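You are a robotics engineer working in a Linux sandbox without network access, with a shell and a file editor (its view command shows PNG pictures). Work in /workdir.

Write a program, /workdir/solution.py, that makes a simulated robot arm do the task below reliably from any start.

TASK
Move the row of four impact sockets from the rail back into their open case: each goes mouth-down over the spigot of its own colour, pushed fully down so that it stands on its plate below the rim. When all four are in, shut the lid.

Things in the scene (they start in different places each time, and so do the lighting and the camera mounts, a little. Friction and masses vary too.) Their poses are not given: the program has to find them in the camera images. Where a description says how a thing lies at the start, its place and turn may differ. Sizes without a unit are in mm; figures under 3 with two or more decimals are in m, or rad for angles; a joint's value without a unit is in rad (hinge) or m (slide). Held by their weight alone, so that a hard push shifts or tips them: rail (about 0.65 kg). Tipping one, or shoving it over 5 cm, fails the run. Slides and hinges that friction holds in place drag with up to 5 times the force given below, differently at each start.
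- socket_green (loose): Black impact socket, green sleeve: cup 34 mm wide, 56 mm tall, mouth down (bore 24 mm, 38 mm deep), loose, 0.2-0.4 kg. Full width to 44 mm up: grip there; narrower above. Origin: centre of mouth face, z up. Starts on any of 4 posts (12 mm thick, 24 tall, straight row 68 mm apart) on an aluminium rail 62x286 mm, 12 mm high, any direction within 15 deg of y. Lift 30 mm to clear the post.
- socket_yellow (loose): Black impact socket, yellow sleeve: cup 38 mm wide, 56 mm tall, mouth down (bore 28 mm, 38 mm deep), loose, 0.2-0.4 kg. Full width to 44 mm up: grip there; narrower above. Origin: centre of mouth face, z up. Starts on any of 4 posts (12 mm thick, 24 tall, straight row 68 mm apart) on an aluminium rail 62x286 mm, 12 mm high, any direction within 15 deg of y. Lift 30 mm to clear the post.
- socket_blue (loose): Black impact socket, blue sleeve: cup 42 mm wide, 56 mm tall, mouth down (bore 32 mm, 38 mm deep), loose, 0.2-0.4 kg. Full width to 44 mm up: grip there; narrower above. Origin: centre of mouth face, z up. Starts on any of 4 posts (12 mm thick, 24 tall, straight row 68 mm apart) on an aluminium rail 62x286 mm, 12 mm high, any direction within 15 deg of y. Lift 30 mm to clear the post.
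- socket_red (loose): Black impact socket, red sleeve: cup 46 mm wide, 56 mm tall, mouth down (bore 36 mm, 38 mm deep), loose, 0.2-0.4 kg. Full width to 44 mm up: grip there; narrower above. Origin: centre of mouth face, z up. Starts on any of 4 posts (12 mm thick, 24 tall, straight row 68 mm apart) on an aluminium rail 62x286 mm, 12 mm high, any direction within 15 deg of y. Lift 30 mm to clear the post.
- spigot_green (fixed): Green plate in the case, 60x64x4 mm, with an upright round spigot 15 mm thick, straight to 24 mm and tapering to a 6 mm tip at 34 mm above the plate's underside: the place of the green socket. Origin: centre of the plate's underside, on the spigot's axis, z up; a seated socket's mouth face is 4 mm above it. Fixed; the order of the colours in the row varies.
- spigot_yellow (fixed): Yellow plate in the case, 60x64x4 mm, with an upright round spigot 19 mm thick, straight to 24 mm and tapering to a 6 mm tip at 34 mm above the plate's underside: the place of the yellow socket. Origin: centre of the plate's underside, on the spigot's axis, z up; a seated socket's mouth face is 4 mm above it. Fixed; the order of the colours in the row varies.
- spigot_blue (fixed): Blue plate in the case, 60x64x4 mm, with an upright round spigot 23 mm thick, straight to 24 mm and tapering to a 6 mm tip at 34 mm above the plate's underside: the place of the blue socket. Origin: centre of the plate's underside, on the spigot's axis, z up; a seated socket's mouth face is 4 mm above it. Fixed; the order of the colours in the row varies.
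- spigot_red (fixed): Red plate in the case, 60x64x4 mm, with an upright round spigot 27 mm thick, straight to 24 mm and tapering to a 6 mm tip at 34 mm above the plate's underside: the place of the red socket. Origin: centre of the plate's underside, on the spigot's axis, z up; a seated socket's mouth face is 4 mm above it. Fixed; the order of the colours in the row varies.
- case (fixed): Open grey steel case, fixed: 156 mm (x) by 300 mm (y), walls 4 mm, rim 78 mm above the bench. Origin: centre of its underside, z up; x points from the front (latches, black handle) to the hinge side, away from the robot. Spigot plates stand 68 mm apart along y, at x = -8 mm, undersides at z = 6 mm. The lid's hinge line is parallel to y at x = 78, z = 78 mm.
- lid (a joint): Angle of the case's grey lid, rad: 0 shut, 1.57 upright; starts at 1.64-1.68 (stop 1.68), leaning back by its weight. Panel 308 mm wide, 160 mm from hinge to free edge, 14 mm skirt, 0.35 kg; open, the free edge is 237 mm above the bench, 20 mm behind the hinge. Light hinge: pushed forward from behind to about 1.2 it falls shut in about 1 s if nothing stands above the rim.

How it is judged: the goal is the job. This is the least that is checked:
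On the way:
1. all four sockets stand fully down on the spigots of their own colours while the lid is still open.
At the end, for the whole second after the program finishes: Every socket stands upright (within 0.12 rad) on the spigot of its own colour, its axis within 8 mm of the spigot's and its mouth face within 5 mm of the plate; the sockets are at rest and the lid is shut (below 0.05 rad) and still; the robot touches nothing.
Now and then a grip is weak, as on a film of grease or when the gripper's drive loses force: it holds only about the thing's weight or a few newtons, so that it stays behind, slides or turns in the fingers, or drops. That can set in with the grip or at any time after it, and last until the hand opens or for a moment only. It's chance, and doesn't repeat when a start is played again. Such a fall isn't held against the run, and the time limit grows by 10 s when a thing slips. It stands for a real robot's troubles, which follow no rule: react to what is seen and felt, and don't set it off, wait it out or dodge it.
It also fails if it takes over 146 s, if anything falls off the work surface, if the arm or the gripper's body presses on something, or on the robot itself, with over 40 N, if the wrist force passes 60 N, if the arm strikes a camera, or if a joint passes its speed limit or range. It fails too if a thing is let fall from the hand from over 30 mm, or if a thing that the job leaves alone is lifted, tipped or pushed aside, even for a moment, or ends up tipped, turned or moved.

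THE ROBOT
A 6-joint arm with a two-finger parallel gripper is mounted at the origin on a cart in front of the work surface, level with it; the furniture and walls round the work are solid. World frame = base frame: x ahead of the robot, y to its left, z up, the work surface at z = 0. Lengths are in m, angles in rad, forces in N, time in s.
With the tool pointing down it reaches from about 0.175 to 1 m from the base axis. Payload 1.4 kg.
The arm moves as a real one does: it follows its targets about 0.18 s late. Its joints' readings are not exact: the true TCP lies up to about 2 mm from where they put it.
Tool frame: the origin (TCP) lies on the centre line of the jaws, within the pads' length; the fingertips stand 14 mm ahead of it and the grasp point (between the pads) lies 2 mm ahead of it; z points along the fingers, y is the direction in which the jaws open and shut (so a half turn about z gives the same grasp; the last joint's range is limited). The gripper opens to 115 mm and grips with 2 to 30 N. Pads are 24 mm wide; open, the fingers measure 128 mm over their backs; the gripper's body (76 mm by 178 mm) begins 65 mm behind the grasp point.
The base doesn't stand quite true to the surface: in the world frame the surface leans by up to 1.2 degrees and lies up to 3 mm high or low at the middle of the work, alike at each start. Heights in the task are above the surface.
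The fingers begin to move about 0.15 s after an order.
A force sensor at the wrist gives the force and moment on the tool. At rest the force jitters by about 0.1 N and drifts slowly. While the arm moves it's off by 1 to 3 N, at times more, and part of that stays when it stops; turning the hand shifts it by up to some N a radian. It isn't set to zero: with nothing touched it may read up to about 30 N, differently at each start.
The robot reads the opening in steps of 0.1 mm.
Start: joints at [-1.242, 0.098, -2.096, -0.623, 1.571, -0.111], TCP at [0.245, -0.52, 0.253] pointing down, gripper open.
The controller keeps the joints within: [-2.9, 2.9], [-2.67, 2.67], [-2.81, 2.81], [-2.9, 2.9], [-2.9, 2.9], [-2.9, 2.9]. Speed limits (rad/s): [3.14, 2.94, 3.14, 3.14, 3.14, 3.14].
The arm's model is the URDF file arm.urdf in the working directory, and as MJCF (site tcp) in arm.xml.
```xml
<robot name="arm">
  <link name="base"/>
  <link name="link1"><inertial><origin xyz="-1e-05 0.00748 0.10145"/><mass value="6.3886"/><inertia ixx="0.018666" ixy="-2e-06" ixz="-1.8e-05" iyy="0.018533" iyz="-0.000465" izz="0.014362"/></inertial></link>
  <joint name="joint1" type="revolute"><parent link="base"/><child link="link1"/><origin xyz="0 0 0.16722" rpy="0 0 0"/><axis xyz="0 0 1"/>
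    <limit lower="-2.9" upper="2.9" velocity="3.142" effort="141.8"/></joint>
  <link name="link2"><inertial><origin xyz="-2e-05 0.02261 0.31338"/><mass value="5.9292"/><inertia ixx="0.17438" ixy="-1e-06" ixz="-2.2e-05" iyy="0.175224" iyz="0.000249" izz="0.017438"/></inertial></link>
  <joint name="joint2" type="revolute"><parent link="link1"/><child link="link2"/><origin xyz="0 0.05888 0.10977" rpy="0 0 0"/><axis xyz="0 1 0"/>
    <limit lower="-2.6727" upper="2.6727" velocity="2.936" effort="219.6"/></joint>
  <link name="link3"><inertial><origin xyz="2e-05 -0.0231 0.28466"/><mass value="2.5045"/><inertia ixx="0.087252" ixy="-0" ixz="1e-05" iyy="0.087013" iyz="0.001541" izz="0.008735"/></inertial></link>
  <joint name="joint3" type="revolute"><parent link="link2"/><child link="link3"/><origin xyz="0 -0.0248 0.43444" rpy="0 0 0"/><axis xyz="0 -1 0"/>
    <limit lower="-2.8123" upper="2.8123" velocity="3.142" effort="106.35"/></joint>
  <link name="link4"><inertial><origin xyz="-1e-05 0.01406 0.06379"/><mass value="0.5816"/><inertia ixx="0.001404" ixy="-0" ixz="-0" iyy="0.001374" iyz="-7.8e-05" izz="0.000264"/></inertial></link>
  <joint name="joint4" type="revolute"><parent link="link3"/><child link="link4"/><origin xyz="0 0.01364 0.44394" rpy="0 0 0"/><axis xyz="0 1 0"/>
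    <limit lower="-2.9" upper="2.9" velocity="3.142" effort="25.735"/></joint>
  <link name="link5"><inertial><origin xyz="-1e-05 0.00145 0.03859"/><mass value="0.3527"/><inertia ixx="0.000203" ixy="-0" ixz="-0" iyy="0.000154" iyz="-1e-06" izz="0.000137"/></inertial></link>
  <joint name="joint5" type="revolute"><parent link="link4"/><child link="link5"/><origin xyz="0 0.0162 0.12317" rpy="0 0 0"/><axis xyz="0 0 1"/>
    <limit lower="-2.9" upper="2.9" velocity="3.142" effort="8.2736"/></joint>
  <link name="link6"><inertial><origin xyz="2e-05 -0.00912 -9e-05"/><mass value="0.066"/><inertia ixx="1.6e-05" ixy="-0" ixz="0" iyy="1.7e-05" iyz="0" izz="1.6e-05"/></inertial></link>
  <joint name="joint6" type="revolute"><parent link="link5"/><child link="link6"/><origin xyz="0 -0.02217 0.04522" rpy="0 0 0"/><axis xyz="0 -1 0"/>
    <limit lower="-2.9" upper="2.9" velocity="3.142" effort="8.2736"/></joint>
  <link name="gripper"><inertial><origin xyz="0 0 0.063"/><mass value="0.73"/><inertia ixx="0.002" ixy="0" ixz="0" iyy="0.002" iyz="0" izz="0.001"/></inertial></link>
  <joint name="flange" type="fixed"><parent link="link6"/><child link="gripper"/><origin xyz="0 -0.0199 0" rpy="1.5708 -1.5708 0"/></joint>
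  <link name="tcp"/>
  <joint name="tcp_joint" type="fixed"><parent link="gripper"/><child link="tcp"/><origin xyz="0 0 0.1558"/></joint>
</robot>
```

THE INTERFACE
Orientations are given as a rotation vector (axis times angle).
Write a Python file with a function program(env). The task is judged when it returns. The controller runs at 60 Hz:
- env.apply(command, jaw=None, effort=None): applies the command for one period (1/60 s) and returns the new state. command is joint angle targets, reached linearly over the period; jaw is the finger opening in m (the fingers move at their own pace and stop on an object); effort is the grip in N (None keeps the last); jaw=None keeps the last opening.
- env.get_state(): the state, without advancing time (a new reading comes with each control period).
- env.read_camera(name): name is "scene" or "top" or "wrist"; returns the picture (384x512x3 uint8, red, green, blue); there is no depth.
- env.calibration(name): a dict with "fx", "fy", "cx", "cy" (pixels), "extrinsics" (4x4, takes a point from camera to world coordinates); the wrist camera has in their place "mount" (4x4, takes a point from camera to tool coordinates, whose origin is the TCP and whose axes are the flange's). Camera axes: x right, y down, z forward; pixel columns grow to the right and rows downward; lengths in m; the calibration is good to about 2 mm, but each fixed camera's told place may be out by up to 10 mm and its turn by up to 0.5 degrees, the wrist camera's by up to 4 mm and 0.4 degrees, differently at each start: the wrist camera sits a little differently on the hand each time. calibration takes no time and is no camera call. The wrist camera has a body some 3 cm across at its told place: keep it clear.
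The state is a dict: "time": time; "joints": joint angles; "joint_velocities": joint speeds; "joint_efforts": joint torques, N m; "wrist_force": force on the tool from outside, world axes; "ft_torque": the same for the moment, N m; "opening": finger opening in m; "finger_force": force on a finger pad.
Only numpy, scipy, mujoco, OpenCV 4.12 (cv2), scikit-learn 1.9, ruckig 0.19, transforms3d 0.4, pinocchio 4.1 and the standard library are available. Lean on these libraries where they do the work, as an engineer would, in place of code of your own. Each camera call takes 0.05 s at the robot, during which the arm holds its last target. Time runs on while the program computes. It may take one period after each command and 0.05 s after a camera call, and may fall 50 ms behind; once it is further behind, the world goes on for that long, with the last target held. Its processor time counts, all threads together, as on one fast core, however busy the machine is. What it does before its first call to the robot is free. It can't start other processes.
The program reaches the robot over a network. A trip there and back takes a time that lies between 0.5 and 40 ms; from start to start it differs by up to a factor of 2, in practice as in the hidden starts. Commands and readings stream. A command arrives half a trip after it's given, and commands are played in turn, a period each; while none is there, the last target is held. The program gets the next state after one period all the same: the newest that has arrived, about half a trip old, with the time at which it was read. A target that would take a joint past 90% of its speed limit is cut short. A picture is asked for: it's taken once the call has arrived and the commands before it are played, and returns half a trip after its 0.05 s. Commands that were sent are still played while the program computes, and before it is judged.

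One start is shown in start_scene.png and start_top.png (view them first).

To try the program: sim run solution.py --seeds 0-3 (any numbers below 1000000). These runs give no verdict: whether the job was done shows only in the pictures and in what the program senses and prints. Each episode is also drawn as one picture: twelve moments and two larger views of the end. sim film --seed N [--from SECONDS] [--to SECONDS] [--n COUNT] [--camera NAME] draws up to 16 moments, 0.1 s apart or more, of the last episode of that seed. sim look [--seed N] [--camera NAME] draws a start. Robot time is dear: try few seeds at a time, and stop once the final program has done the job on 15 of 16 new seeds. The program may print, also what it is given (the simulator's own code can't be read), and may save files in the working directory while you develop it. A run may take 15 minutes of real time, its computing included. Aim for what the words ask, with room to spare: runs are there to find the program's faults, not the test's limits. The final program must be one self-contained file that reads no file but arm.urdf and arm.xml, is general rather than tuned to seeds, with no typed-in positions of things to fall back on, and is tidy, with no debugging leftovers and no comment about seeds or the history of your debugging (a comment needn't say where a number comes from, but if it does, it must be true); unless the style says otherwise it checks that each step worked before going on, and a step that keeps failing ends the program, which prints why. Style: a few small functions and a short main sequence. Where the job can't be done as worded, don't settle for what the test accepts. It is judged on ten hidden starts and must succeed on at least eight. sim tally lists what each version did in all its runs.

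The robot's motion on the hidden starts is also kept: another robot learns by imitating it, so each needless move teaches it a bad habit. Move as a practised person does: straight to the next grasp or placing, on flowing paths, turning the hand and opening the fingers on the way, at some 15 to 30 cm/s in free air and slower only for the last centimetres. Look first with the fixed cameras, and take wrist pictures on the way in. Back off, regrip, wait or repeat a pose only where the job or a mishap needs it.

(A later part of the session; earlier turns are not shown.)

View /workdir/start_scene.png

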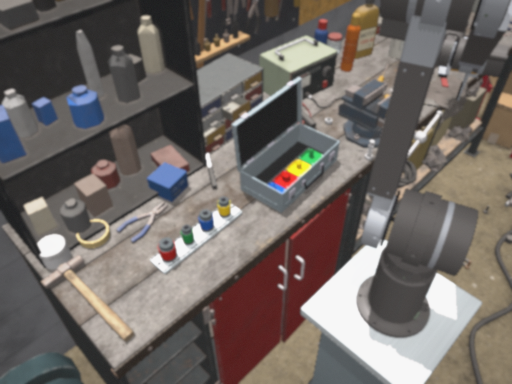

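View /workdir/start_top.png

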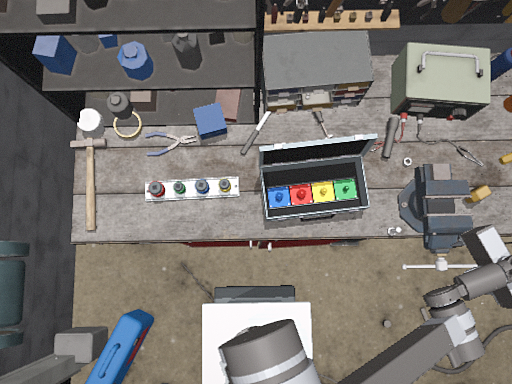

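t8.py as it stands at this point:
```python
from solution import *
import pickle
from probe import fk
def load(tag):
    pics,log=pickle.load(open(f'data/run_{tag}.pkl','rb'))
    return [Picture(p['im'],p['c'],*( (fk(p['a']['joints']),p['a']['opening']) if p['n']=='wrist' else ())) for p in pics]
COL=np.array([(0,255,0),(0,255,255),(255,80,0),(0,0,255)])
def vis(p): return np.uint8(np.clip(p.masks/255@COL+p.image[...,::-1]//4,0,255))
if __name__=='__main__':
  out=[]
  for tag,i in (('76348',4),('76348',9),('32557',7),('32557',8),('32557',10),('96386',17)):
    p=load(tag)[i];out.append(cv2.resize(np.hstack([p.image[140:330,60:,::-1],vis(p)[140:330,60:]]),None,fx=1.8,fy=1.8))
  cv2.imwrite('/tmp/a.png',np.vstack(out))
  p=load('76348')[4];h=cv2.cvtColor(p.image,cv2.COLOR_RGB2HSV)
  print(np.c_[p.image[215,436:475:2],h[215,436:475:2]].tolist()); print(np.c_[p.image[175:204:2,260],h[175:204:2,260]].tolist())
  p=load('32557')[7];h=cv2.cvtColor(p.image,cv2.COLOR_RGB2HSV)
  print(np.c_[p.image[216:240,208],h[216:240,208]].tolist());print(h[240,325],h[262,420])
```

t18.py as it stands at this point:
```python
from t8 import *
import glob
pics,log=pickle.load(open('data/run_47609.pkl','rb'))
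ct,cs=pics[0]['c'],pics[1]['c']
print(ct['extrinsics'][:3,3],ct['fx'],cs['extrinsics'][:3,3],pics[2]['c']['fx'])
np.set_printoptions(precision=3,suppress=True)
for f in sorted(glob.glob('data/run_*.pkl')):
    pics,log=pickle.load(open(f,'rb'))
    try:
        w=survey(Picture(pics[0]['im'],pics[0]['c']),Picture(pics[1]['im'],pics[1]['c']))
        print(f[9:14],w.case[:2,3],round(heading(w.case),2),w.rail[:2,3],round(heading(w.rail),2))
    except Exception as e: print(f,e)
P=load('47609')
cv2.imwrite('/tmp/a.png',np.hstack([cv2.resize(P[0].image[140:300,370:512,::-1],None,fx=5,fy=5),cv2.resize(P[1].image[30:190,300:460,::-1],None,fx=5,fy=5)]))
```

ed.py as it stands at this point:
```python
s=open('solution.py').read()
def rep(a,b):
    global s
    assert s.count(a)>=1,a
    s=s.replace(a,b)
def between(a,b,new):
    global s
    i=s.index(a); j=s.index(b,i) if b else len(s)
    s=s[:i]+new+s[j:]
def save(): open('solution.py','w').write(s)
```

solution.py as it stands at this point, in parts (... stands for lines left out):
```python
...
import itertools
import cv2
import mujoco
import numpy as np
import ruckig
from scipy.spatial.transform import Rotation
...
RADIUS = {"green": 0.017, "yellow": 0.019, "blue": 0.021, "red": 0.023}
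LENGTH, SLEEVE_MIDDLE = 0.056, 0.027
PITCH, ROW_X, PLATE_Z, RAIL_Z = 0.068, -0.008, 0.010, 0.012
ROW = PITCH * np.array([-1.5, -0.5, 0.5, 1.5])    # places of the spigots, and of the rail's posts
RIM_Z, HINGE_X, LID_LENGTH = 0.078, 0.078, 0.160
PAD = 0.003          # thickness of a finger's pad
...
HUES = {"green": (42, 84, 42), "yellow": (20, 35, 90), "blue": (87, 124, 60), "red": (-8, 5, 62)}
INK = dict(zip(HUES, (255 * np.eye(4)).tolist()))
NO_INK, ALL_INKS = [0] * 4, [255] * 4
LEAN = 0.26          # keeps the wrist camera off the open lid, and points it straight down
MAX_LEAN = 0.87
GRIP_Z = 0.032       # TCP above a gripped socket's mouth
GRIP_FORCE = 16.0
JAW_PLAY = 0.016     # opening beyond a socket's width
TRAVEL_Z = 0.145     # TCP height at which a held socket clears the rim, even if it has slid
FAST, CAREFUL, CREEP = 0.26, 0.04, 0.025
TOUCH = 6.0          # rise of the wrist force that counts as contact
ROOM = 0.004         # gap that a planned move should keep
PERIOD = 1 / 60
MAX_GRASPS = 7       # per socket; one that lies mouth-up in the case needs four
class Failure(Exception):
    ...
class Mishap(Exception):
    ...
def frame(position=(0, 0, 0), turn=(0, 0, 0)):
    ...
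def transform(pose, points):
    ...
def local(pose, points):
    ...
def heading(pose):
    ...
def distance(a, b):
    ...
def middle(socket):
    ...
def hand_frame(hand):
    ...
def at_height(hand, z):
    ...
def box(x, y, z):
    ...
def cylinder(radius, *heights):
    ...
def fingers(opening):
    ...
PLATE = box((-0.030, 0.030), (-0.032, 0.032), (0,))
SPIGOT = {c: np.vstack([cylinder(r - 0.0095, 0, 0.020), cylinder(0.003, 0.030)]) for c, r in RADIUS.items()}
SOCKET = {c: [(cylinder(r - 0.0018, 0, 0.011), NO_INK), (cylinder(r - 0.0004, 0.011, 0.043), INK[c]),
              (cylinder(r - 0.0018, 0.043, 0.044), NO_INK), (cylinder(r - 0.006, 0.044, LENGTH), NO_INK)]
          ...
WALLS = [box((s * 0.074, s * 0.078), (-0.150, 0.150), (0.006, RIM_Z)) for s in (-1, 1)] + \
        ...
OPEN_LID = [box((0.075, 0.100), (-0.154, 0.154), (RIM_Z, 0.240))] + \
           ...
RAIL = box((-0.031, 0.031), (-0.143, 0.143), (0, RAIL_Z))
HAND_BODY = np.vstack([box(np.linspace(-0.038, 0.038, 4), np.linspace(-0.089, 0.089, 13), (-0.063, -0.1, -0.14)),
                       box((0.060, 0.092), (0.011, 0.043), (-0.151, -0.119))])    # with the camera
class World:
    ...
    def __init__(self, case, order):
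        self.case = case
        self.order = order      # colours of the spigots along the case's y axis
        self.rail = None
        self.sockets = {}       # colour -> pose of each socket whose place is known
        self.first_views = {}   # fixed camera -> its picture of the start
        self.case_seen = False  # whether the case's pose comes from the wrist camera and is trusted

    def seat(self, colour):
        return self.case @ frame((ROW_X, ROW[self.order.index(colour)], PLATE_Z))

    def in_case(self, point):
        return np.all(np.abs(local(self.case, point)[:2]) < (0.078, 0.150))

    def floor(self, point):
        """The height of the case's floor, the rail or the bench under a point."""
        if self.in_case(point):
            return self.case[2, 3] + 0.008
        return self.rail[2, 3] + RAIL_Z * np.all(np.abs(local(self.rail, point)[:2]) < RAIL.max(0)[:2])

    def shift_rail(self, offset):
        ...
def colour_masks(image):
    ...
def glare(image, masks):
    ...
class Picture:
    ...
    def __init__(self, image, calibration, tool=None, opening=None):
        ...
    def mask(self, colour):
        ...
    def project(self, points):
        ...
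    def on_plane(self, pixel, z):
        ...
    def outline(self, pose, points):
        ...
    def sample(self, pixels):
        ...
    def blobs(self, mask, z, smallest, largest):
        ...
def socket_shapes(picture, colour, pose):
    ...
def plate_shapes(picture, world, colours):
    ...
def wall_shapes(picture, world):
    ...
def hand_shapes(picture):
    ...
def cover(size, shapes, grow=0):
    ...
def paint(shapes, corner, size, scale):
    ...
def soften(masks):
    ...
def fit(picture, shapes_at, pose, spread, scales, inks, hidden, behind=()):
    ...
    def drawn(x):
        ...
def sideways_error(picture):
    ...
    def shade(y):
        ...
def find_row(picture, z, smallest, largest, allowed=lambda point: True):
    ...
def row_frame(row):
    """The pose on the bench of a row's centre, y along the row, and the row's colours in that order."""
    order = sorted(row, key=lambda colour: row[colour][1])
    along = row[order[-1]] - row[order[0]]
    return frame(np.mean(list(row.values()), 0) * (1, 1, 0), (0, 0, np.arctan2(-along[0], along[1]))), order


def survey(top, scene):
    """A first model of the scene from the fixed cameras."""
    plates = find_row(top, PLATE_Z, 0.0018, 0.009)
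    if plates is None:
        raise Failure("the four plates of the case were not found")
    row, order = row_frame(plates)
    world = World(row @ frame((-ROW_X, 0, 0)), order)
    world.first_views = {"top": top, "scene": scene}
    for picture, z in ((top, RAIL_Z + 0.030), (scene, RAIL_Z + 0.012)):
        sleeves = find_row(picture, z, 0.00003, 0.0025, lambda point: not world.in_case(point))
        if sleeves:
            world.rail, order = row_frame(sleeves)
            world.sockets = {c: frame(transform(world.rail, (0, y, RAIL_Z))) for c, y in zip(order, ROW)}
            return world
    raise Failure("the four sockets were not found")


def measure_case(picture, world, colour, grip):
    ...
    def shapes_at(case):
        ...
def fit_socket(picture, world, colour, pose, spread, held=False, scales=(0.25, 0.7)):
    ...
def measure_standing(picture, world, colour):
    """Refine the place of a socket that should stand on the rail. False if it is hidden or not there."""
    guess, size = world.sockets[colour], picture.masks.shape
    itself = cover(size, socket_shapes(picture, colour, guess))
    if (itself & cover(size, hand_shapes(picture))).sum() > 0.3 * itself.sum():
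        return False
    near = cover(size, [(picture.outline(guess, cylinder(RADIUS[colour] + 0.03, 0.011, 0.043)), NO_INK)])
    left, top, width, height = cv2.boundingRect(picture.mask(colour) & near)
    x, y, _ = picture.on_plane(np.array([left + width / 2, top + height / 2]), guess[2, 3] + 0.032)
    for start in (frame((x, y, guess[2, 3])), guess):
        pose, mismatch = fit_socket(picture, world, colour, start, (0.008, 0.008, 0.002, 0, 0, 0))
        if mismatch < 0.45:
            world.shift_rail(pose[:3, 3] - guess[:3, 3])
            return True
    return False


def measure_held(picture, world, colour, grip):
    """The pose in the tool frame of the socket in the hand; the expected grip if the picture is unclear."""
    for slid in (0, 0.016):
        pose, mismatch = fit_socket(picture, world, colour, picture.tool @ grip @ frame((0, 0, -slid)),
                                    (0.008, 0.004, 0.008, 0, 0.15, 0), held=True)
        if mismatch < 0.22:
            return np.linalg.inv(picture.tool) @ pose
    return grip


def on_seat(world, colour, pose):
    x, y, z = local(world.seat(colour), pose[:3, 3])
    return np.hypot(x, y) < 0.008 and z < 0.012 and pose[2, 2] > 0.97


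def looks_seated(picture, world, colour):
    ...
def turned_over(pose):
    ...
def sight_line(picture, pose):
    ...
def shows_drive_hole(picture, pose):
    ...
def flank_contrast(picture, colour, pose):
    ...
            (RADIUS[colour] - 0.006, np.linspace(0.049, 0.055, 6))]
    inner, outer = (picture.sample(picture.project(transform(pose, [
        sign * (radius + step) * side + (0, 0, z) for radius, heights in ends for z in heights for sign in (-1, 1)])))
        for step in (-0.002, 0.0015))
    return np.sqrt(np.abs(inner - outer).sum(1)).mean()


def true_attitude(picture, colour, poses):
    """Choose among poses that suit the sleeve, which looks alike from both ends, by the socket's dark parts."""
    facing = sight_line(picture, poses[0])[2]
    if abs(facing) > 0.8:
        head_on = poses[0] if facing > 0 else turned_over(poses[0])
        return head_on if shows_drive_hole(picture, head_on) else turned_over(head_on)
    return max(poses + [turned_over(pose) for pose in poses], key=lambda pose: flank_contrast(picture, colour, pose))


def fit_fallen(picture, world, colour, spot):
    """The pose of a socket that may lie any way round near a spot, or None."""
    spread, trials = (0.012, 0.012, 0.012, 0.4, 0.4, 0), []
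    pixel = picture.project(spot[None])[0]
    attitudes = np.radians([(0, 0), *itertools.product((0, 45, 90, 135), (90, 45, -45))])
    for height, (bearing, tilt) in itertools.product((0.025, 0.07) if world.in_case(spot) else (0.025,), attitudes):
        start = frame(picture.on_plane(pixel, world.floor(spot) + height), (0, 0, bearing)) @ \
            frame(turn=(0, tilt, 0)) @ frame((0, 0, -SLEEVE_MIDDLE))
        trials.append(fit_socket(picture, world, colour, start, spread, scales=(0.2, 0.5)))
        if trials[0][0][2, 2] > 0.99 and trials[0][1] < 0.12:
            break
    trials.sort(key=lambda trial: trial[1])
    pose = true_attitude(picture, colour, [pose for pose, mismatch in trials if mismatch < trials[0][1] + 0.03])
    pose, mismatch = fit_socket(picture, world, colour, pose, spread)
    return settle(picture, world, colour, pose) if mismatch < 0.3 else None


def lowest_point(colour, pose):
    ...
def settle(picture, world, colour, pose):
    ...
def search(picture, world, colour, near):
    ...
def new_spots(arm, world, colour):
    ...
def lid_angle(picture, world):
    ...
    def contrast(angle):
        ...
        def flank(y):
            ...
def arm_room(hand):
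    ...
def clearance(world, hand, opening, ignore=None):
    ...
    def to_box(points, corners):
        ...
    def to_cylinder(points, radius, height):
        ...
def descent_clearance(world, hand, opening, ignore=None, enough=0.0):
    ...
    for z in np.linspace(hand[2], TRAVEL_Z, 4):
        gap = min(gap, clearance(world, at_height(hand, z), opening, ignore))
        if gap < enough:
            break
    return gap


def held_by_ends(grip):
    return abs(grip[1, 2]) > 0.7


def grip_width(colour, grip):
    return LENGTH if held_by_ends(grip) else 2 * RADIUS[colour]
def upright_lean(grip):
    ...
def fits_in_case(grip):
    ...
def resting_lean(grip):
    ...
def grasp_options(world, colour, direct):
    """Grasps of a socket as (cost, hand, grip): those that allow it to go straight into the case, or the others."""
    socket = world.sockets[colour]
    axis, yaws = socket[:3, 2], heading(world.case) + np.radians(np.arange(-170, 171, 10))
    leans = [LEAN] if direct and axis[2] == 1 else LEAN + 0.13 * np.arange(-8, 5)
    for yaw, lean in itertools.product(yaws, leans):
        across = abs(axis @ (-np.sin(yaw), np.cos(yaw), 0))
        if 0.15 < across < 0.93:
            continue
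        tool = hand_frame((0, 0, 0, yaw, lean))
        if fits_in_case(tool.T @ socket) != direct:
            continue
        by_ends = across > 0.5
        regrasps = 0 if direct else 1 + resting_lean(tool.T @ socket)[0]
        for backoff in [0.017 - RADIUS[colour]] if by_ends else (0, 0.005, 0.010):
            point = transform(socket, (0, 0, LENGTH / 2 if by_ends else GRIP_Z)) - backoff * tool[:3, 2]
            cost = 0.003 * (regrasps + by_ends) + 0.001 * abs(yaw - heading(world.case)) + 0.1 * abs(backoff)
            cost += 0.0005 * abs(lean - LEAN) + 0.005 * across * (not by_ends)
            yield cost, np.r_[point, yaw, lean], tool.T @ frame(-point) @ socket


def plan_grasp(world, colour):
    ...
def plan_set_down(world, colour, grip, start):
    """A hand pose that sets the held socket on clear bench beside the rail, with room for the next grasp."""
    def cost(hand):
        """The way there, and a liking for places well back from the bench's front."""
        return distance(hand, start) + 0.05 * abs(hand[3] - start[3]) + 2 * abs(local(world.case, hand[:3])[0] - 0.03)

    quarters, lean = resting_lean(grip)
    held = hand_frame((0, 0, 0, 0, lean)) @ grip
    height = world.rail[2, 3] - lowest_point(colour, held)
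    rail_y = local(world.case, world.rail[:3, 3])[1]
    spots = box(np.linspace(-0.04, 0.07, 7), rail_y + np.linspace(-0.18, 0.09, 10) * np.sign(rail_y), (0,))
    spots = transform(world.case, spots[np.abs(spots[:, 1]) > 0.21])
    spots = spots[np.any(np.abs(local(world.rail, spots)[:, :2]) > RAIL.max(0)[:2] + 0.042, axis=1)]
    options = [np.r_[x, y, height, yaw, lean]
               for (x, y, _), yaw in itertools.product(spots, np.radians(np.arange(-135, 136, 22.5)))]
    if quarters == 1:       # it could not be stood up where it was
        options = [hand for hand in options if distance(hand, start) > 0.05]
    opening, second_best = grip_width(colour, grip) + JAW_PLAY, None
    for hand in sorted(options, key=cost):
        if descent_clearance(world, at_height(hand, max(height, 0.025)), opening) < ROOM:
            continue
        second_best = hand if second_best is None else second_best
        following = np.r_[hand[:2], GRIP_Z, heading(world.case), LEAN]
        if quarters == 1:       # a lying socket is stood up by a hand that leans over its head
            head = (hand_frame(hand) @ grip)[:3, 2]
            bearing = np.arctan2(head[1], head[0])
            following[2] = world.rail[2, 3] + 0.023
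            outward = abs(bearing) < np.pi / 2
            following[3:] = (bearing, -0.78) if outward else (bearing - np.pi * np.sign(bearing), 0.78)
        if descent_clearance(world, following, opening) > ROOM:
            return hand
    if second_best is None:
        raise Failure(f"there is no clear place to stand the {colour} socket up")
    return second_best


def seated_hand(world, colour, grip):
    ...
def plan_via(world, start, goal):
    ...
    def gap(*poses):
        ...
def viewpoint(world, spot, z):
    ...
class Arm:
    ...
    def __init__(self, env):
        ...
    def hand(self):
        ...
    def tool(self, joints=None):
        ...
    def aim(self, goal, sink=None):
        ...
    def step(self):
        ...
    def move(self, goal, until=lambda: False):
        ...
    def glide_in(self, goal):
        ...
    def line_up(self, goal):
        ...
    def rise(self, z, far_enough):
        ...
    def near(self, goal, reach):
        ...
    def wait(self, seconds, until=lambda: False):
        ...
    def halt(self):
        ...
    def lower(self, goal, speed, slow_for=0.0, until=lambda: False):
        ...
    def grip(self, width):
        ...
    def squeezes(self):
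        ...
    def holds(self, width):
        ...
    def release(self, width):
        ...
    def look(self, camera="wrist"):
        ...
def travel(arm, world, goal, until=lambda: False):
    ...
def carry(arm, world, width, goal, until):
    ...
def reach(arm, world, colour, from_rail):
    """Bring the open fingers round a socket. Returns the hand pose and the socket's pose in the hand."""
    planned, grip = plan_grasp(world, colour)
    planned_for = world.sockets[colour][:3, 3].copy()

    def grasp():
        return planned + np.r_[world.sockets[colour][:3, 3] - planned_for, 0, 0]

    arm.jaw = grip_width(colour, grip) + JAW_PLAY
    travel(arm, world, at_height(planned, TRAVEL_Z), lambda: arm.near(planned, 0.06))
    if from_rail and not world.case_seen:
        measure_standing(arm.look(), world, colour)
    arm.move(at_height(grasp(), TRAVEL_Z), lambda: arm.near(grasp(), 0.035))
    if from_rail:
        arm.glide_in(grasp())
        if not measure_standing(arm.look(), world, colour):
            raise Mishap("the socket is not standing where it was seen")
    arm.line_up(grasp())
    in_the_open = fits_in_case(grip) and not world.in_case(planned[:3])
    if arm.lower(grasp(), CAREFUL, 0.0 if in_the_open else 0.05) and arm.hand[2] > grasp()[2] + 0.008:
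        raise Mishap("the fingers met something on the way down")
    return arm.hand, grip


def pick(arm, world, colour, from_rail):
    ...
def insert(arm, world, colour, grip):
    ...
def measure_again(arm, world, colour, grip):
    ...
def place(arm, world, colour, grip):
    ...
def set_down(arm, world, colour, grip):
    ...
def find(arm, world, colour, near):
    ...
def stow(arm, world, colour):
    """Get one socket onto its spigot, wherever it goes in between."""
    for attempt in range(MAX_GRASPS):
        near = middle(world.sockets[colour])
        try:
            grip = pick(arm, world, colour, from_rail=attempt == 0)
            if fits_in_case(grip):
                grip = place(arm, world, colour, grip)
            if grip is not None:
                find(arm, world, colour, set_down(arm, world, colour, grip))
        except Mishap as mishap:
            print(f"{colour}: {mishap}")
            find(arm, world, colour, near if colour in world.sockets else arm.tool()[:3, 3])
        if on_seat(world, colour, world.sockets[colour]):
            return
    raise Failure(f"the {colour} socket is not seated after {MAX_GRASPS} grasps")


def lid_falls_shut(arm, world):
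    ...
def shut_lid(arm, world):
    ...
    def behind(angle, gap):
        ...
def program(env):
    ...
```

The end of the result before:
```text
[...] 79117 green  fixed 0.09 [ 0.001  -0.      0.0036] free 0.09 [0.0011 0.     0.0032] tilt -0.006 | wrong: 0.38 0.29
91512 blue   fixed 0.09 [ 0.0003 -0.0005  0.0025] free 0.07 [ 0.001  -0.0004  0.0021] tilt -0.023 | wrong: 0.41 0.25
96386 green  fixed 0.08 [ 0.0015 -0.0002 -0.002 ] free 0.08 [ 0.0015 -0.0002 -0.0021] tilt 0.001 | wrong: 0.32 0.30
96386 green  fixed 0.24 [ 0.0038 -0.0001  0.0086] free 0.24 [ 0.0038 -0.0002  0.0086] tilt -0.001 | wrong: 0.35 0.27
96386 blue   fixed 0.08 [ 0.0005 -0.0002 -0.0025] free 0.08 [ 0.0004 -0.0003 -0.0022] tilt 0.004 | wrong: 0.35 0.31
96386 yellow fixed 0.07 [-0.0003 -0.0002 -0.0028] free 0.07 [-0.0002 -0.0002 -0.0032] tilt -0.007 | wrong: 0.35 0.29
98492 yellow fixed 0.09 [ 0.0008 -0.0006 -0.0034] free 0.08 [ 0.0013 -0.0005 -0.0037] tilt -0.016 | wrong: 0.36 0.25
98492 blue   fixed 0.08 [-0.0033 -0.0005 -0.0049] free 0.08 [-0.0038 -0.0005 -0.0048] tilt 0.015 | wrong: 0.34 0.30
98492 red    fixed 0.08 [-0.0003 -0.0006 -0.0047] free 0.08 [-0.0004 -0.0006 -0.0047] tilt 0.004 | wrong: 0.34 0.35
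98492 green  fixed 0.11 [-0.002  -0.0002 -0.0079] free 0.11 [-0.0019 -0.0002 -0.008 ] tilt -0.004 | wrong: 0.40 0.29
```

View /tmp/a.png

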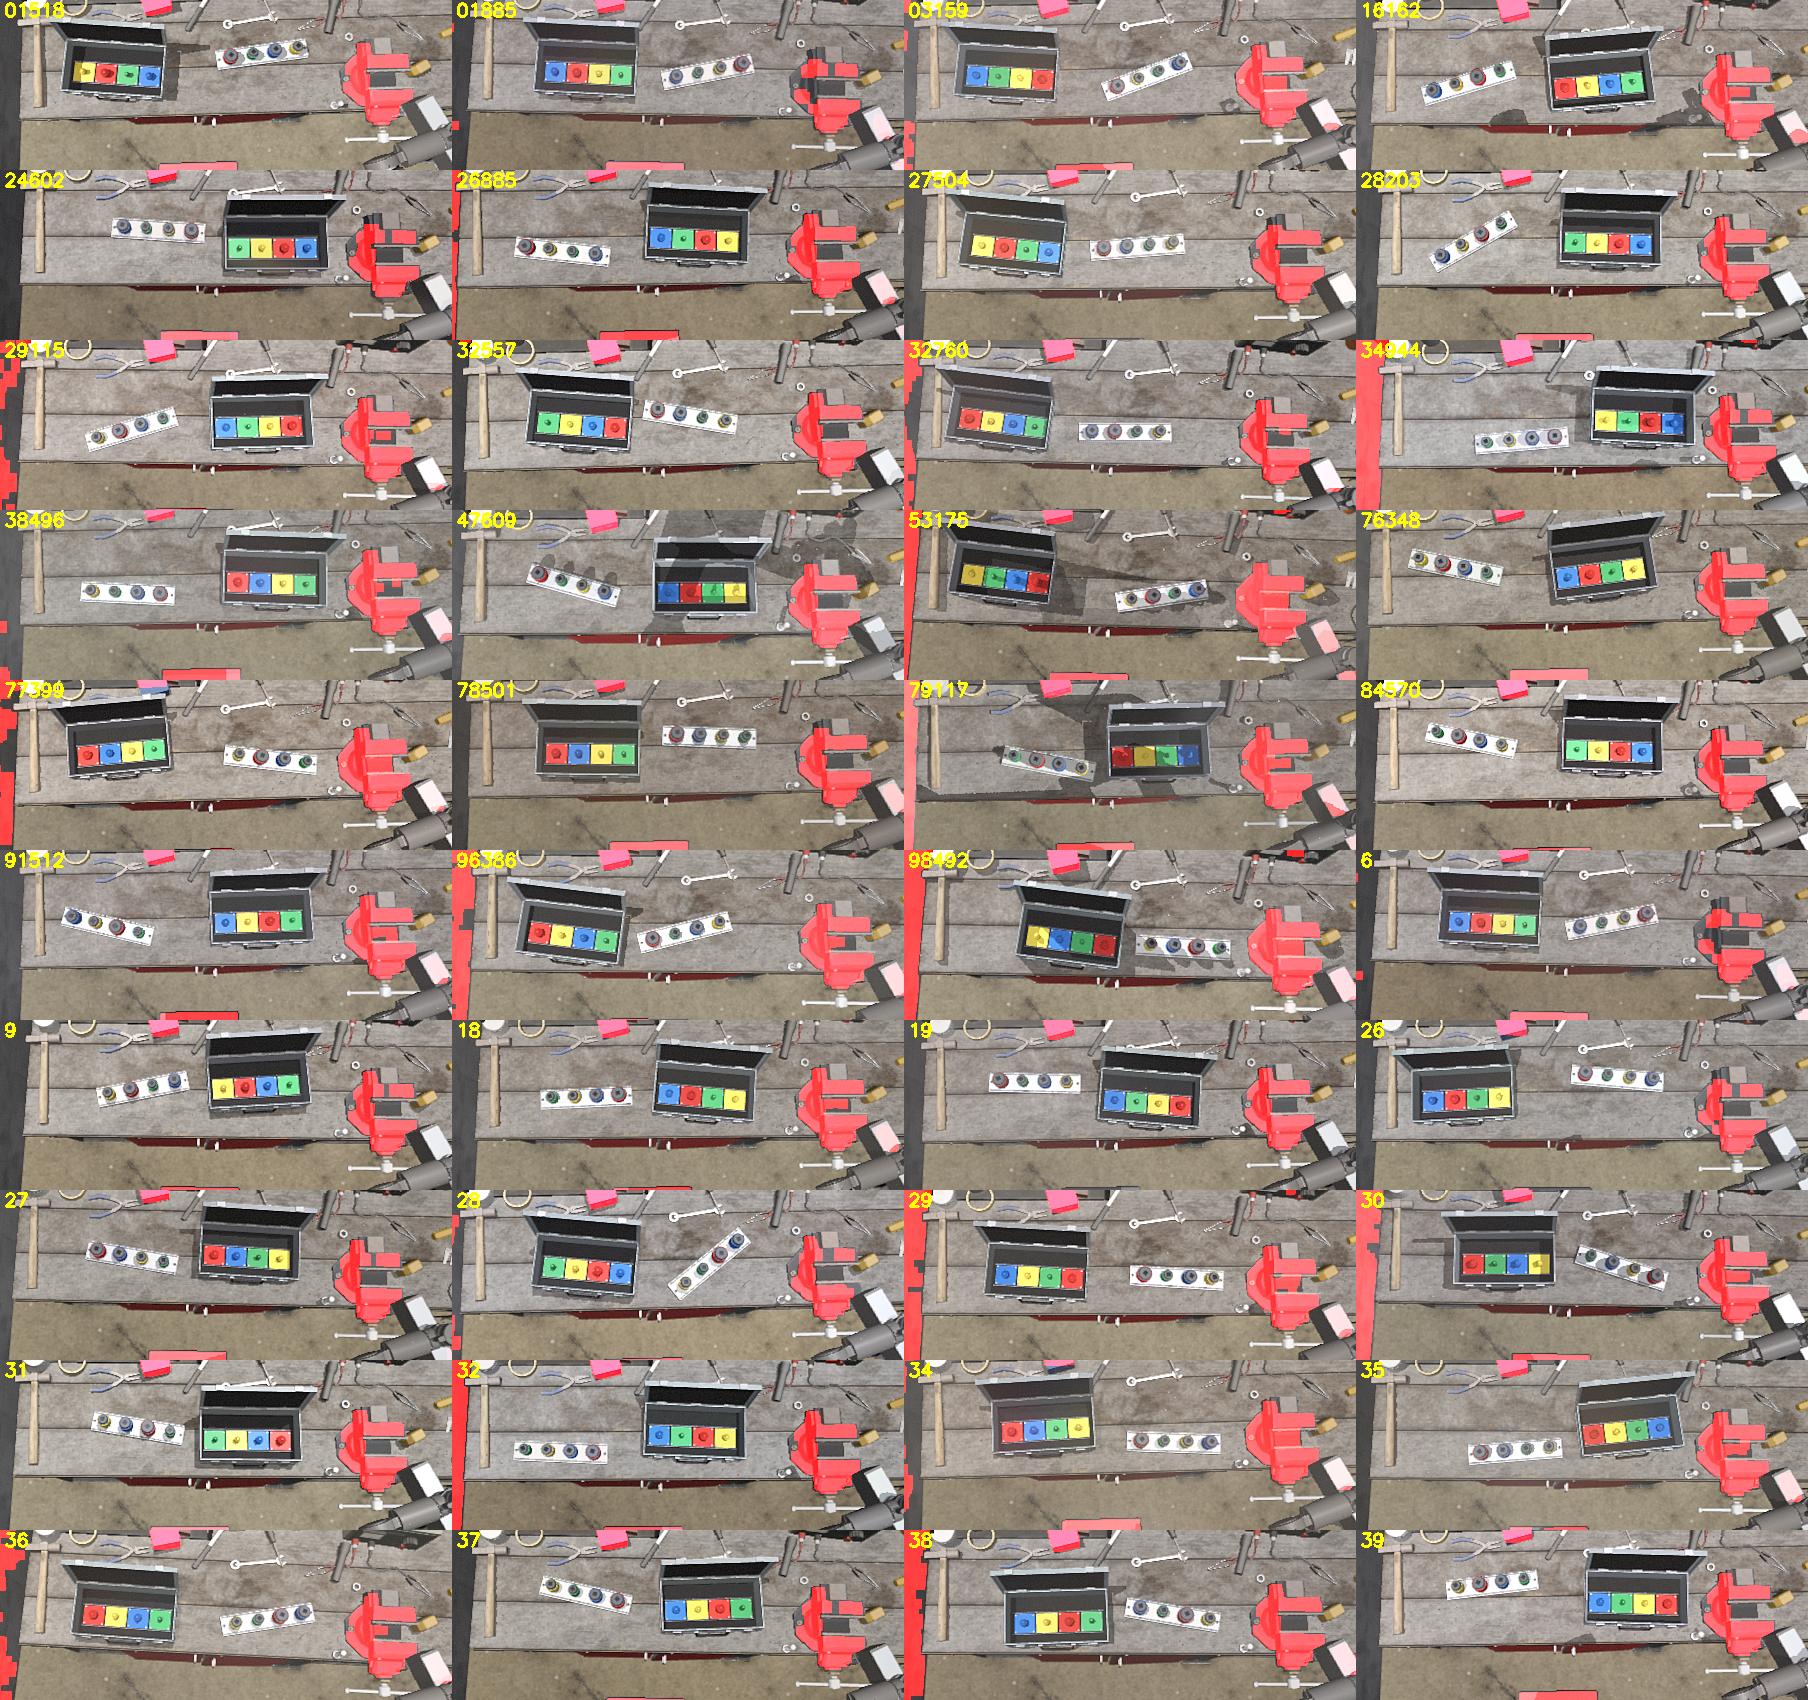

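```bash
cd /workdir && sed -i "s/'solution.py'/'dev_solution.py'/g" ed.py && cat > e1.py <<'EOF'
from ed import *
import ed
rep('''        self.case_seen = False ''','''        self.bulk = None        # the top picture's map of bulky things: pixels deep inside their outlines
        self.bumps = []         # grasps that were blocked on the way down
        self.case_seen = False ''')
rep('''def survey(top, scene):''','''def find_bulk(top, world):
    """Map the bulky things that stand round the work, told from the wooden bench by their colder tint."""
    def area(pose, points, grow):
        return cover(top.image.shape, [(top.outline(pose, points), NO_INK)], grow)

    red, _, blue = cv2.split(np.log(cv2.blur(top.image, (3, 3)) + np.float32(10)))
    work = area(world.rail, RAIL * (1, 1, 5), 4) | area(world.case, np.vstack(WALLS + OPEN_LID), 4)
    bench = np.median((blue - red)[area(world.rail, RAIL, 45) > work])
    mask = np.uint8(255) * (blue - red > bench + 0.11) & ~work
    for operation, size in ((cv2.MORPH_CLOSE, 5), (cv2.MORPH_OPEN, 9), (cv2.MORPH_DILATE, 9)):
        mask = cv2.morphologyEx(mask, operation, np.ones((size, size), np.uint8))
    return cv2.distanceTransform(mask, cv2.DIST_L2, 3)


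def survey(top, scene):''')
rep('''zip(order, ROW)}
            return world''','''zip(order, ROW)}
            world.bulk = find_bulk(top, world)
            return world''')
rep("        if mismatch < 0.45:\n","        if mismatch < 0.6:\n")
between("    for slid in (0, 0.016):","def on_seat",'''    def attempt(slid, turn):
        return fit_socket(picture, world, colour, picture.tool @ grip @ frame((0, 0, -slid)),
                          (0.008, 0.004, 0.008, 0, turn, 0), held=True)

    pose, mismatch = attempt(0, 0)
    for slid in (0, 0.016):
        if mismatch > 0.18:     # glare can mimic a turn, so one is believed only if it fits far better
            turned = attempt(slid, 0.15)
            pose, mismatch = turned if turned[1] < 0.6 * mismatch else (pose, mismatch)
    print('held', colour, (np.linalg.inv(picture.tool @ grip) @ pose)[:3, 3], pose[:3, 2], mismatch)  #DEV
    return np.linalg.inv(picture.tool) @ pose if mismatch < 0.26 else grip


''')
rep('''    return settle(picture, world, colour, pose) if mismatch < 0.3 else None''','''    thin_ring = abs(sight_line(picture, pose)[2]) > 0.98       # all that shows of a sleeve seen end-on
    return settle(picture, world, colour, pose) if mismatch < (0.5 if thin_ring else 0.3) else None''')
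rep('''def held_by_ends(grip):''','''def crowding(world, hand):
    """How many pixels deep the hand's body lies in the outline of a bulky thing, whose height is unknown."""
    underside = transform(hand_frame(hand), HAND_BODY[HAND_BODY[:, 2] > -0.07])
    pixels = np.float32(world.first_views["top"].project(underside))
    return cv2.remap(world.bulk, pixels[None], None, cv2.INTER_LINEAR).max()


def held_by_ends(grip):''')
rep('''        for backoff in [0.017''','''        bumps = sum(distance(bump, middle(socket)) < 0.03 and abs(np.sin(yaw - bump[3])) < 0.8 for bump in world.bumps)
        risk = 0.003 * bumps + 0.0006 * crowding(world, np.r_[middle(socket), yaw, lean])
        for backoff in [0.017''')
rep("cost += 0.0005 * abs(lean - LEAN)","cost += risk + 0.0005 * abs(lean - LEAN)")
rep('''        if descent_clearance(world, at_height(hand, max(height, 0.025)), opening) < ROOM:''','''        if crowding(world, hand) or descent_clearance(world, at_height(hand, max(height, 0.025)), opening) < ROOM:''')
rep('''        raise Mishap("the fingers met something on the way down")''','''        world.bumps.append(grasp())
        raise Mishap("the hand met something on the way down")''')
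rep('''            if grip is not None:
''','''            if grip is not None:
                print(f"{colour}: this grip won't seat it; setting it down for a fresh one")
''')
save()
EOF
python e1.py; grep -v '#DEV' dev_solution.py > solution.py; awk 'length>118' solution.py; sim look --seed 107 --camera top; cat > t22.py <<'EOF'
from t8 import *
import glob,time
np.set_printoptions(precision=3,suppress=True)
for f in sorted(glob.glob('data/run_*.pkl')):
    P=load(f[9:14]); t=time.time(); w=survey(P[0],P[1]); t=time.time()-t; s=f'{f[9:14]} {w.rail[:2,3]} {t:.3f}'
    for c in sorted(RADIUS,key=lambda c:distance(w.sockets[c][:3,3],w.case[:3,3])):
        t=time.time(); h,g=plan_grasp(w,c); s+=f' | {h[3]-heading(w.case):.2f} {crowding(w,h):.1f} {time.time()-t:.3f}'; w.sockets[c]=w.seat(c)
    print(s)
P=load('47609'); w=survey(P[0],P[1])
for i,c in ((3,'blue'),(9,'yellow'),(12,'green'),(15,'red')):
    r=search(P[i],w,c,P[i].tool[:3,3]); print(c, None if r is None else (r[:3,3],r[:3,2]))
EOF
python t22.py
```

```text
        bumps = sum(distance(bump, middle(socket)) < 0.03 and abs(np.sin(yaw - bump[3])) < 0.8 for bump in world.bumps)
picture: /workdir/pics/look_98.png
01518 [ 0.522 -0.196] 0.028 | 0.00 0.0 0.010 | 0.00 0.0 0.009 | 0.00 0.0 0.009 | 0.00 0.0 0.009
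01885 [ 0.468 -0.184] 0.019 | 0.00 0.0 0.009 | 0.00 0.0 0.009 | 0.00 0.0 0.009 | 0.00 0.0 0.009
03159 [ 0.451 -0.153] 0.020 | 0.00 0.0 0.009 | 0.00 0.0 0.009 | 0.00 0.0 0.009 | 0.00 0.0 0.009
16162 [0.458 0.271] 0.018 | 0.00 0.0 0.010 | 0.00 0.0 0.010 | 0.00 0.0 0.010 | 0.00 0.0 0.010
24602 [0.489 0.147] 0.026 | 0.00 0.0 0.010 | 0.00 0.0 0.009 | 0.00 0.0 0.009 | 0.00 0.0 0.009
26885 [0.44  0.239] 0.033 | 0.00 0.0 0.010 | 0.00 0.0 0.009 | 0.00 0.0 0.009 | 0.00 0.0 0.009
27504 [ 0.456 -0.09 ] 0.020 | 0.00 0.0 0.010 | 0.00 0.0 0.009 | 0.00 0.0 0.009 | 0.00 0.0 0.009
28203 [0.468 0.253] 0.026 | 0.00 0.0 0.010 | 0.00 0.0 0.009 | 0.00 0.0 0.010 | 0.00 0.0 0.010
29115 [0.436 0.203] 0.024 | 0.00 0.0 0.009 | 0.00 0.0 0.009 | 0.00 0.0 0.009 | 0.00 0.0 0.009
32557 [ 0.467 -0.124] 0.023 | 0.52 0.0 0.019 | 0.00 0.0 0.009 | 0.00 0.0 0.010 | 0.00 0.0 0.009
32760 [ 0.436 -0.078] 0.039 | 0.00 0.0 0.015 | 0.00 0.0 0.014 | 0.00 0.0 0.014 | 0.00 0.0 0.013
34944 [0.408 0.113] 0.031 | 0.00 0.0 0.012 | 0.00 0.0 0.013 | 0.00 0.0 0.013 | 0.00 0.0 0.013
38496 [0.437 0.225] 0.026 | 0.00 0.0 0.015 | 0.00 0.0 0.015 | 0.00 0.0 0.016 | 0.00 0.0 0.015
47609 [0.479 0.205] 0.035 | 0.00 0.0 0.010 | 0.00 0.0 0.010 | 0.00 0.0 0.011 | 0.00 0.0 0.010
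53175 [ 0.429 -0.21 ] 0.040 | 0.00 0.0 0.015 | 0.00 0.0 0.014 | 0.00 0.0 0.014 | 0.00 0.7 0.014
76348 [0.5   0.302] 0.032 | 0.00 0.0 0.015 | 0.00 0.0 0.013 | 0.00 0.0 0.013 | 0.00 0.0 0.012
77399 [ 0.45  -0.229] 0.032 | 0.00 0.0 0.012 | 0.00 0.0 0.011 | 0.00 0.0 0.015 | 1.05 0.0 0.015
78501 [ 0.492 -0.171] 0.029 | 0.00 0.0 0.017 | 0.00 0.0 0.018 | 0.00 0.0 0.019 | 0.00 0.0 0.016
79117 [0.436 0.137] 0.027 | 0.00 0.0 0.016 | 0.00 0.0 0.015 | 0.00 0.0 0.012 | 0.00 0.0 0.014
84570 [0.519 0.253] 0.030 | 0.00 0.0 0.018 | 0.00 0.0 0.014 | 0.00 0.0 0.016 | 0.00 0.0 0.017
91512 [0.459 0.277] 0.034 | 0.00 0.0 0.019 | 0.00 0.0 0.017 | 0.00 0.0 0.016 | 0.00 0.0 0.015
96386 [ 0.456 -0.091] 0.020 | 0.00 0.0 0.009 | 0.00 0.0 0.009 | 0.00 0.0 0.009 | 0.00 0.0 0.009
98492 [ 0.411 -0.238] 0.023 | 0.00 0.0 0.010 | 0.00 0.0 0.009 | 0.00 0.0 0.009 | -1.05 0.0 0.009
blue (array([0.454, 0.114, 0.012]), array([ 0., -0.,  1.]))
yellow (array([0.47 , 0.18 , 0.012]), array([ 0.002, -0.   ,  1.   ]))
green (array([0.489, 0.246, 0.012]), array([ 0.002, -0.001,  1.   ]))
red (array([0.511, 0.31 , 0.012]), array([ 0., -0.,  1.]))
```

```bash
cd /workdir && python - <<'EOF'
from ed import *
rep("abs(np.sin(yaw - bump[3])) < 0.8 for bump in world.bumps)","abs(np.sin(yaw - bump[3])) < 0.8\n                    for bump in world.bumps)")
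save()
EOF
grep -v '#DEV' dev_solution.py > solution.py; cat dev_solution.py devtail.py > dev.py; sim run dev.py --seeds 106,107,11
```

```text
seed 106: ran (60.57 s, 1.28 s of it while the program computed)
  peaks (forces smoothed over 0.04 s; joint_speed as a share of its limit): {'wrist_N': 29.12, 'joint_speed': 0.59}
  printed:
    grasp [ 0.4514  0.1069  0.044  -0.0112  0.26  ] 0.004 True (0, np.float64(0.2599999999999998))
    camera 0.0025000000000000083
    standing blue [0.4549 0.1241 0.0077] 0.4120629
    standing blue [0.454  0.1164 0.008 ] 0.19676706
    held blue [-0.0002  0.0002  0.0031] [-0.0066 -0.0006  1.    ] 0.24274196
    case [ 0.4649 -0.1784 -0.0059] -0.007480487061772815 0.022585863
    touch True 0.0031 6.6333
    seated blue [0.0027 0.0005 0.0058] 0.033440456
    grasp [ 0.4722  0.1819  0.04   -0.0075  0.26  ] 0.004 True (0, np.float64(0.2599999999999998))
    standing yellow [0.4719 0.1832 0.0076] 0.3520874
    held yellow [-0.0006  0.0006  0.0004] [-0.0055 -0.0017  1.    ] 0.35796204
    touch True -0.0046 13.6417
    seated yellow [ 0.0026 -0.001   0.0025] 0.042448018
    grasp [ 0.4902  0.2487  0.0396 -0.0075  0.26  ] 0.004 True (0, np.float64(0.2599999999999998))
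    standing green [0.4903 0.2479 0.0078] 0.4329348
    green: the socket slipped out of the hand
    hole 0.8857409657123171
    fallen green [0.4903 0.249  0.0356] [-0.0192  0.028  -0.9994] 0.3481739 13
    grasp [ 0.4904  0.2488  0.0318 -0.182   0.78  ] -0.0024 False (1, np.float64(-0.790791715550438))
    green: this grip won't seat it; setting it down for a fresh one
    set down [ 0.4286  0.3056  0.0124 -1.5708 -0.7908] 1
    flanks [(np.float64(8.8), 0.0, -1.0, -0.0), (np.float64(8.3), 0.0, -1.0, 0.0), (np.float64(7.6), -0.0, -1.0, -0.0), (np.float64(5.7), 0.0, 1.0, 0.0), (np.float64(5.2), -0.0, 1.0, 0.0), (np.float64(5.1), -0.0, 1.0, -0.0), (np.float64(3.2), 1.0, 0.0, -0.0), (np.float64(3.0), -1.0, -0.0, -0.0), (np.float64(2.8), 1.0, 0.0, 0.0), (np.float64(2.7), -1.0, -0.0, 0.0), (np.float64(2.6), 1.0, -0.0, 0.0)]
    fallen green [0.4301 0.2999 0.0211] [ 0.006  -0.9977 -0.0681] 0.025838409 13
    grasp [0.4295 0.2922 0.0159 1.5633 0.78  ] -0.0014 False (0, np.float64(-0.7908491616177367))
    green: this grip won't seat it; setting it down for a fresh one
    set down [ 0.4286  0.3056  0.0313  1.5708 -0.7908] 0
    hole 0.7759103641456583
    fallen green [0.4307 0.3067 0.0288] [-0.0137 -0.0179  0.9997] 0.1313225 13
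    grasp [ 0.4303  0.3074  0.0278 -0.0075  0.26  ] 0.004 True (0, np.float64(0.2599988568190921))
    held green [-0.0001  0.0006  0.0062] [-0.0091 -0.0055  0.9999] 0.12807515
    touch True 0.0025 46.8833
    seated green [ 0.002  -0.002   0.0055] 0.031095473
    grasp [ 0.5086  0.3134  0.0398 -0.0075  0.26  ] 0.004 True (0, np.float64(0.2599999999999998))
    standing red [0.5108 0.3086 0.0105] 0.18259236
    held red [-0.0001  0.0001  0.0053] [-0.002 -0.001  1.   ] 0.15780412
    touch True 0.0061 54.8
    seated red [ 0.0017 -0.0009  0.0063] 0.051374063
    lid 0.05 0.0
    done: four sockets seated and the lid shut
    TAG 47609 end 59.2083
seed 107: ran (35.03 s)
  peaks (forces smoothed over 0.04 s; joint_speed as a share of its limit): {'wrist_N': 16.6, 'joint_speed': 0.32}
  printed:
    grasp [ 0.5189 -0.1882  0.044   0.0521  0.26  ] 0.004 True (0, np.float64(0.2599999999999998))
    camera 0.0027500000000000085
    standing green [ 0.5266 -0.1756  0.0096] 0.09131417
    standing green [ 0.5253 -0.1781  0.0077] 0.218419
    held green [-0.0006 -0.     -0.0027] [-0.0041  0.0021  1.    ] 0.09280588
    case [ 0.4797  0.1429 -0.0028] 0.06271858678628045 0.022977246
    touch True 0.0034 6.6083
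    seated green [0.0023 0.0004 0.0034] 0.03016906
    grasp [ 0.5325 -0.2457  0.0397  0.0627  0.26  ] 0.004 True (0, np.float64(0.2599999999999998))
    standing yellow [ 0.5235 -0.2476  0.0069] 0.15536588
    held yellow [-0.0007 -0.0002 -0.0016] [-0.0047  0.0034  1.    ] 0.087273315
    touch True 0.003 14.0
    seated yellow [-0.0001  0.0003  0.0002] 0.045239717
    grasp [ 0.5307 -0.3152  0.0389  0.0627  0.26  ] 0.004 True (0, np.float64(0.2599999999999998))
    standing blue [ 0.5204 -0.3147  0.0048] 0.1589563
    held blue [-0.0003 -0.0002 -0.0015] [-0.0033  0.0032  1.    ] 0.082180664
    touch True 0.0008 21.5167
    seated blue [ 0.0015 -0.      0.0015] 0.039736677
    grasp [ 0.5276 -0.3823  0.0368  0.7609  0.26  ] 0.0033 True (0, np.float64(0.2599999999999998))
    standing red [ 0.5176 -0.3818  0.0025] 0.1188358
    held red [ 0.0001 -0.0002  0.0006] [-0.004   0.0044  1.    ] 0.076258846
    touch True 0.0026 29.375
    seated red [0.0022 0.0001 0.0025] 0.02943542
    lid 0.0 0.0
    done: four sockets seated and the lid shut
    TAG 35912 end 33.725
seed 11: ran (32.19 s, 0.07 s of it while the program computed)
  peaks (forces smoothed over 0.04 s; joint_speed as a share of its limit): {'wrist_N': 25.5, 'joint_speed': 0.41}
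  printed:
    grasp [ 0.4146 -0.1357  0.044  -0.1123  0.26  ] 0.004 True (0, np.float64(0.2599999999999998))
    camera 0.0025000000000000083
    standing yellow [ 0.4257 -0.1372  0.0108] 0.098336466
    standing yellow [ 0.4262 -0.1396  0.0083] 0.22313654
    held yellow [-0.0005 -0.0006 -0.0025] [-0.0069  0.0037  1.    ] 0.093216516
    case [ 0.4436  0.0972 -0.0038] -0.11322853057536367 0.021660332
    touch True 0.0045 6.1667
    seated yellow [-0.0006 -0.0004  0.0026] 0.045994744
    grasp [ 0.4237 -0.2075  0.0403 -0.1132  0.26  ] 0.004 True (0, np.float64(0.2599999999999998))
    standing blue [ 0.422  -0.2098  0.0056] 0.18636642
    held blue [-0.0001 -0.0006 -0.0019] [-0.0041  0.0035  1.    ] 0.07173227
    touch True 0.0026 12.775
    seated blue [ 0.0001 -0.0007  0.0048] 0.032630306
    grasp [ 0.4195 -0.2777  0.0376 -0.1132  0.26  ] 0.004 True (0, np.float64(0.2599999999999998))
    standing red [ 0.4189 -0.2774  0.0028] 0.20307462
    held red [ 0.0005 -0.0007  0.0008] [-0.0055  0.0054  1.    ] 0.0836472
    touch True 0.0006 19.3917
    seated red [ 0.002  -0.0004  0.0033] 0.020946808
    grasp [ 0.4165 -0.3453  0.0348 -1.1604  0.26  ] 0.003 True (0, np.float64(0.2599999999999998))
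    via [ 0.4016 -0.1031  0.145  -0.4274  0.26  ] 0.021202627783944505 0.008
    standing green [ 0.4168 -0.3423  0.0007] 0.1971598
    via [ 0.4014 -0.218   0.145  -0.8463  0.26  ] 0.008558898654581527 0.008
    held green [-0.0016 -0.0004 -0.0012] [-0.0049  0.005   1.    ] 0.101720385
    via [ 0.3987 -0.2023  0.145  -0.7963  0.26  ] 0.009122126860367449 0.008
    touch True 0.0002 26.45
    seated green [ 0.0018 -0.0001  0.0045] 0.03811842
    lid 0.0 0.0
    done: four sockets seated and the lid shut
    TAG 98492 end 30.825
seed 11 drawn, picture: /workdir/pics/film_47_11.png
seed 106 drawn, picture: /workdir/pics/film_47_106.png
seed 107 drawn, picture: /workdir/pics/film_47_107.png
3 run
```

```bash
cd /workdir && python - <<'EOF'
from ed import *
rep('''    def floor(self, point):''','''    def on_post(self, point):
        return min(distance(local(self.rail, point), (0, y)) for y in ROW) < 0.012

    def floor(self, point):''')
rep("def true_attitude(picture, colour, poses):","def true_attitude(picture, world, colour, poses):")
rep("true_attitude(picture, colour, [pose for pose, mismatch in trials if mismatch < trials[0][1] + 0.03])",
    "true_attitude(picture, world, colour, [pose for pose, mismatch in trials if mismatch < trials[0][1] + 0.03])")
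rep('''        return head_on if shows_drive_hole(picture, head_on) else turned_over(head_on)''',
'''        head_up = shows_drive_hole(picture, head_on) or (head_on[2, 2] > 0.98 and world.on_post(middle(head_on)))
        return head_on if head_up else turned_over(head_on)''')
save()
EOF
grep -v '#DEV' dev_solution.py > solution.py; awk 'length>118' solution.py; cat > t23.py <<'EOF'
from t8 import *
np.set_printoptions(precision=3,suppress=True)
P=load('47609'); w=survey(P[0],P[1]); w.shift_rail(np.array([0.49,0.248,0.008])-w.sockets['green'][:3,3])
for i in (9,10,11):
    r=search(P[i],w,'green',P[i].tool[:3,3]); print(i,P[i].tool[:3,3],P[i].opening, None if r is None else (r[:3,3],r[:3,2]))
EOF
python t23.py; sim run solution.py --seeds 200-203
```

```text
    pose = true_attitude(picture, world, colour, [pose for pose, mismatch in trials if mismatch < trials[0][1] + 0.03])
9 [ 0.455 -0.28   0.059] 0.054 (array([ 0.453, -0.257,  0.098]), array([ 0.817,  0.174, -0.549]))
10 [0.488 0.236 0.142] 0.050004 (array([0.489, 0.247, 0.064]), array([-0.002,  0.001, -1.   ]))
11 [0.47  0.248 0.145] 0.089964 (array([0.49 , 0.247, 0.008]), array([-0., -0.,  1.]))
seed 200: ran (33.85 s, 0.2 s of it while the program computed)
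  peaks (forces smoothed over 0.04 s; joint_speed as a share of its limit): {'wrist_N': 20.29, 'joint_speed': 0.3}
  printed:
    done: four sockets seated and the lid shut
seed 201: ran (32.87 s, 0.05 s of it while the program computed)
  peaks (forces smoothed over 0.04 s; joint_speed as a share of its limit): {'wrist_N': 20.37, 'joint_speed': 0.48}
  printed:
    done: four sockets seated and the lid shut
seed 202: ran (34.77 s, 0.31 s of it while the program computed)
  peaks (forces smoothed over 0.04 s; joint_speed as a share of its limit): {'wrist_N': 17.21, 'joint_speed': 0.29}
  printed:
    done: four sockets seated and the lid shut
seed 203: ran (33.27 s, 0.2 s of it while the program computed)
  peaks (forces smoothed over 0.04 s; joint_speed as a share of its limit): {'wrist_N': 16.66, 'joint_speed': 0.38}
  printed:
    done: four sockets seated and the lid shut
seed 200 drawn, picture: /workdir/pics/film_51_200.png
seed 201 drawn, picture: /workdir/pics/film_51_201.png
seed 202 drawn, picture: /workdir/pics/film_51_202.png
seed 203 drawn, picture: /workdir/pics/film_51_203.png
4 run
```

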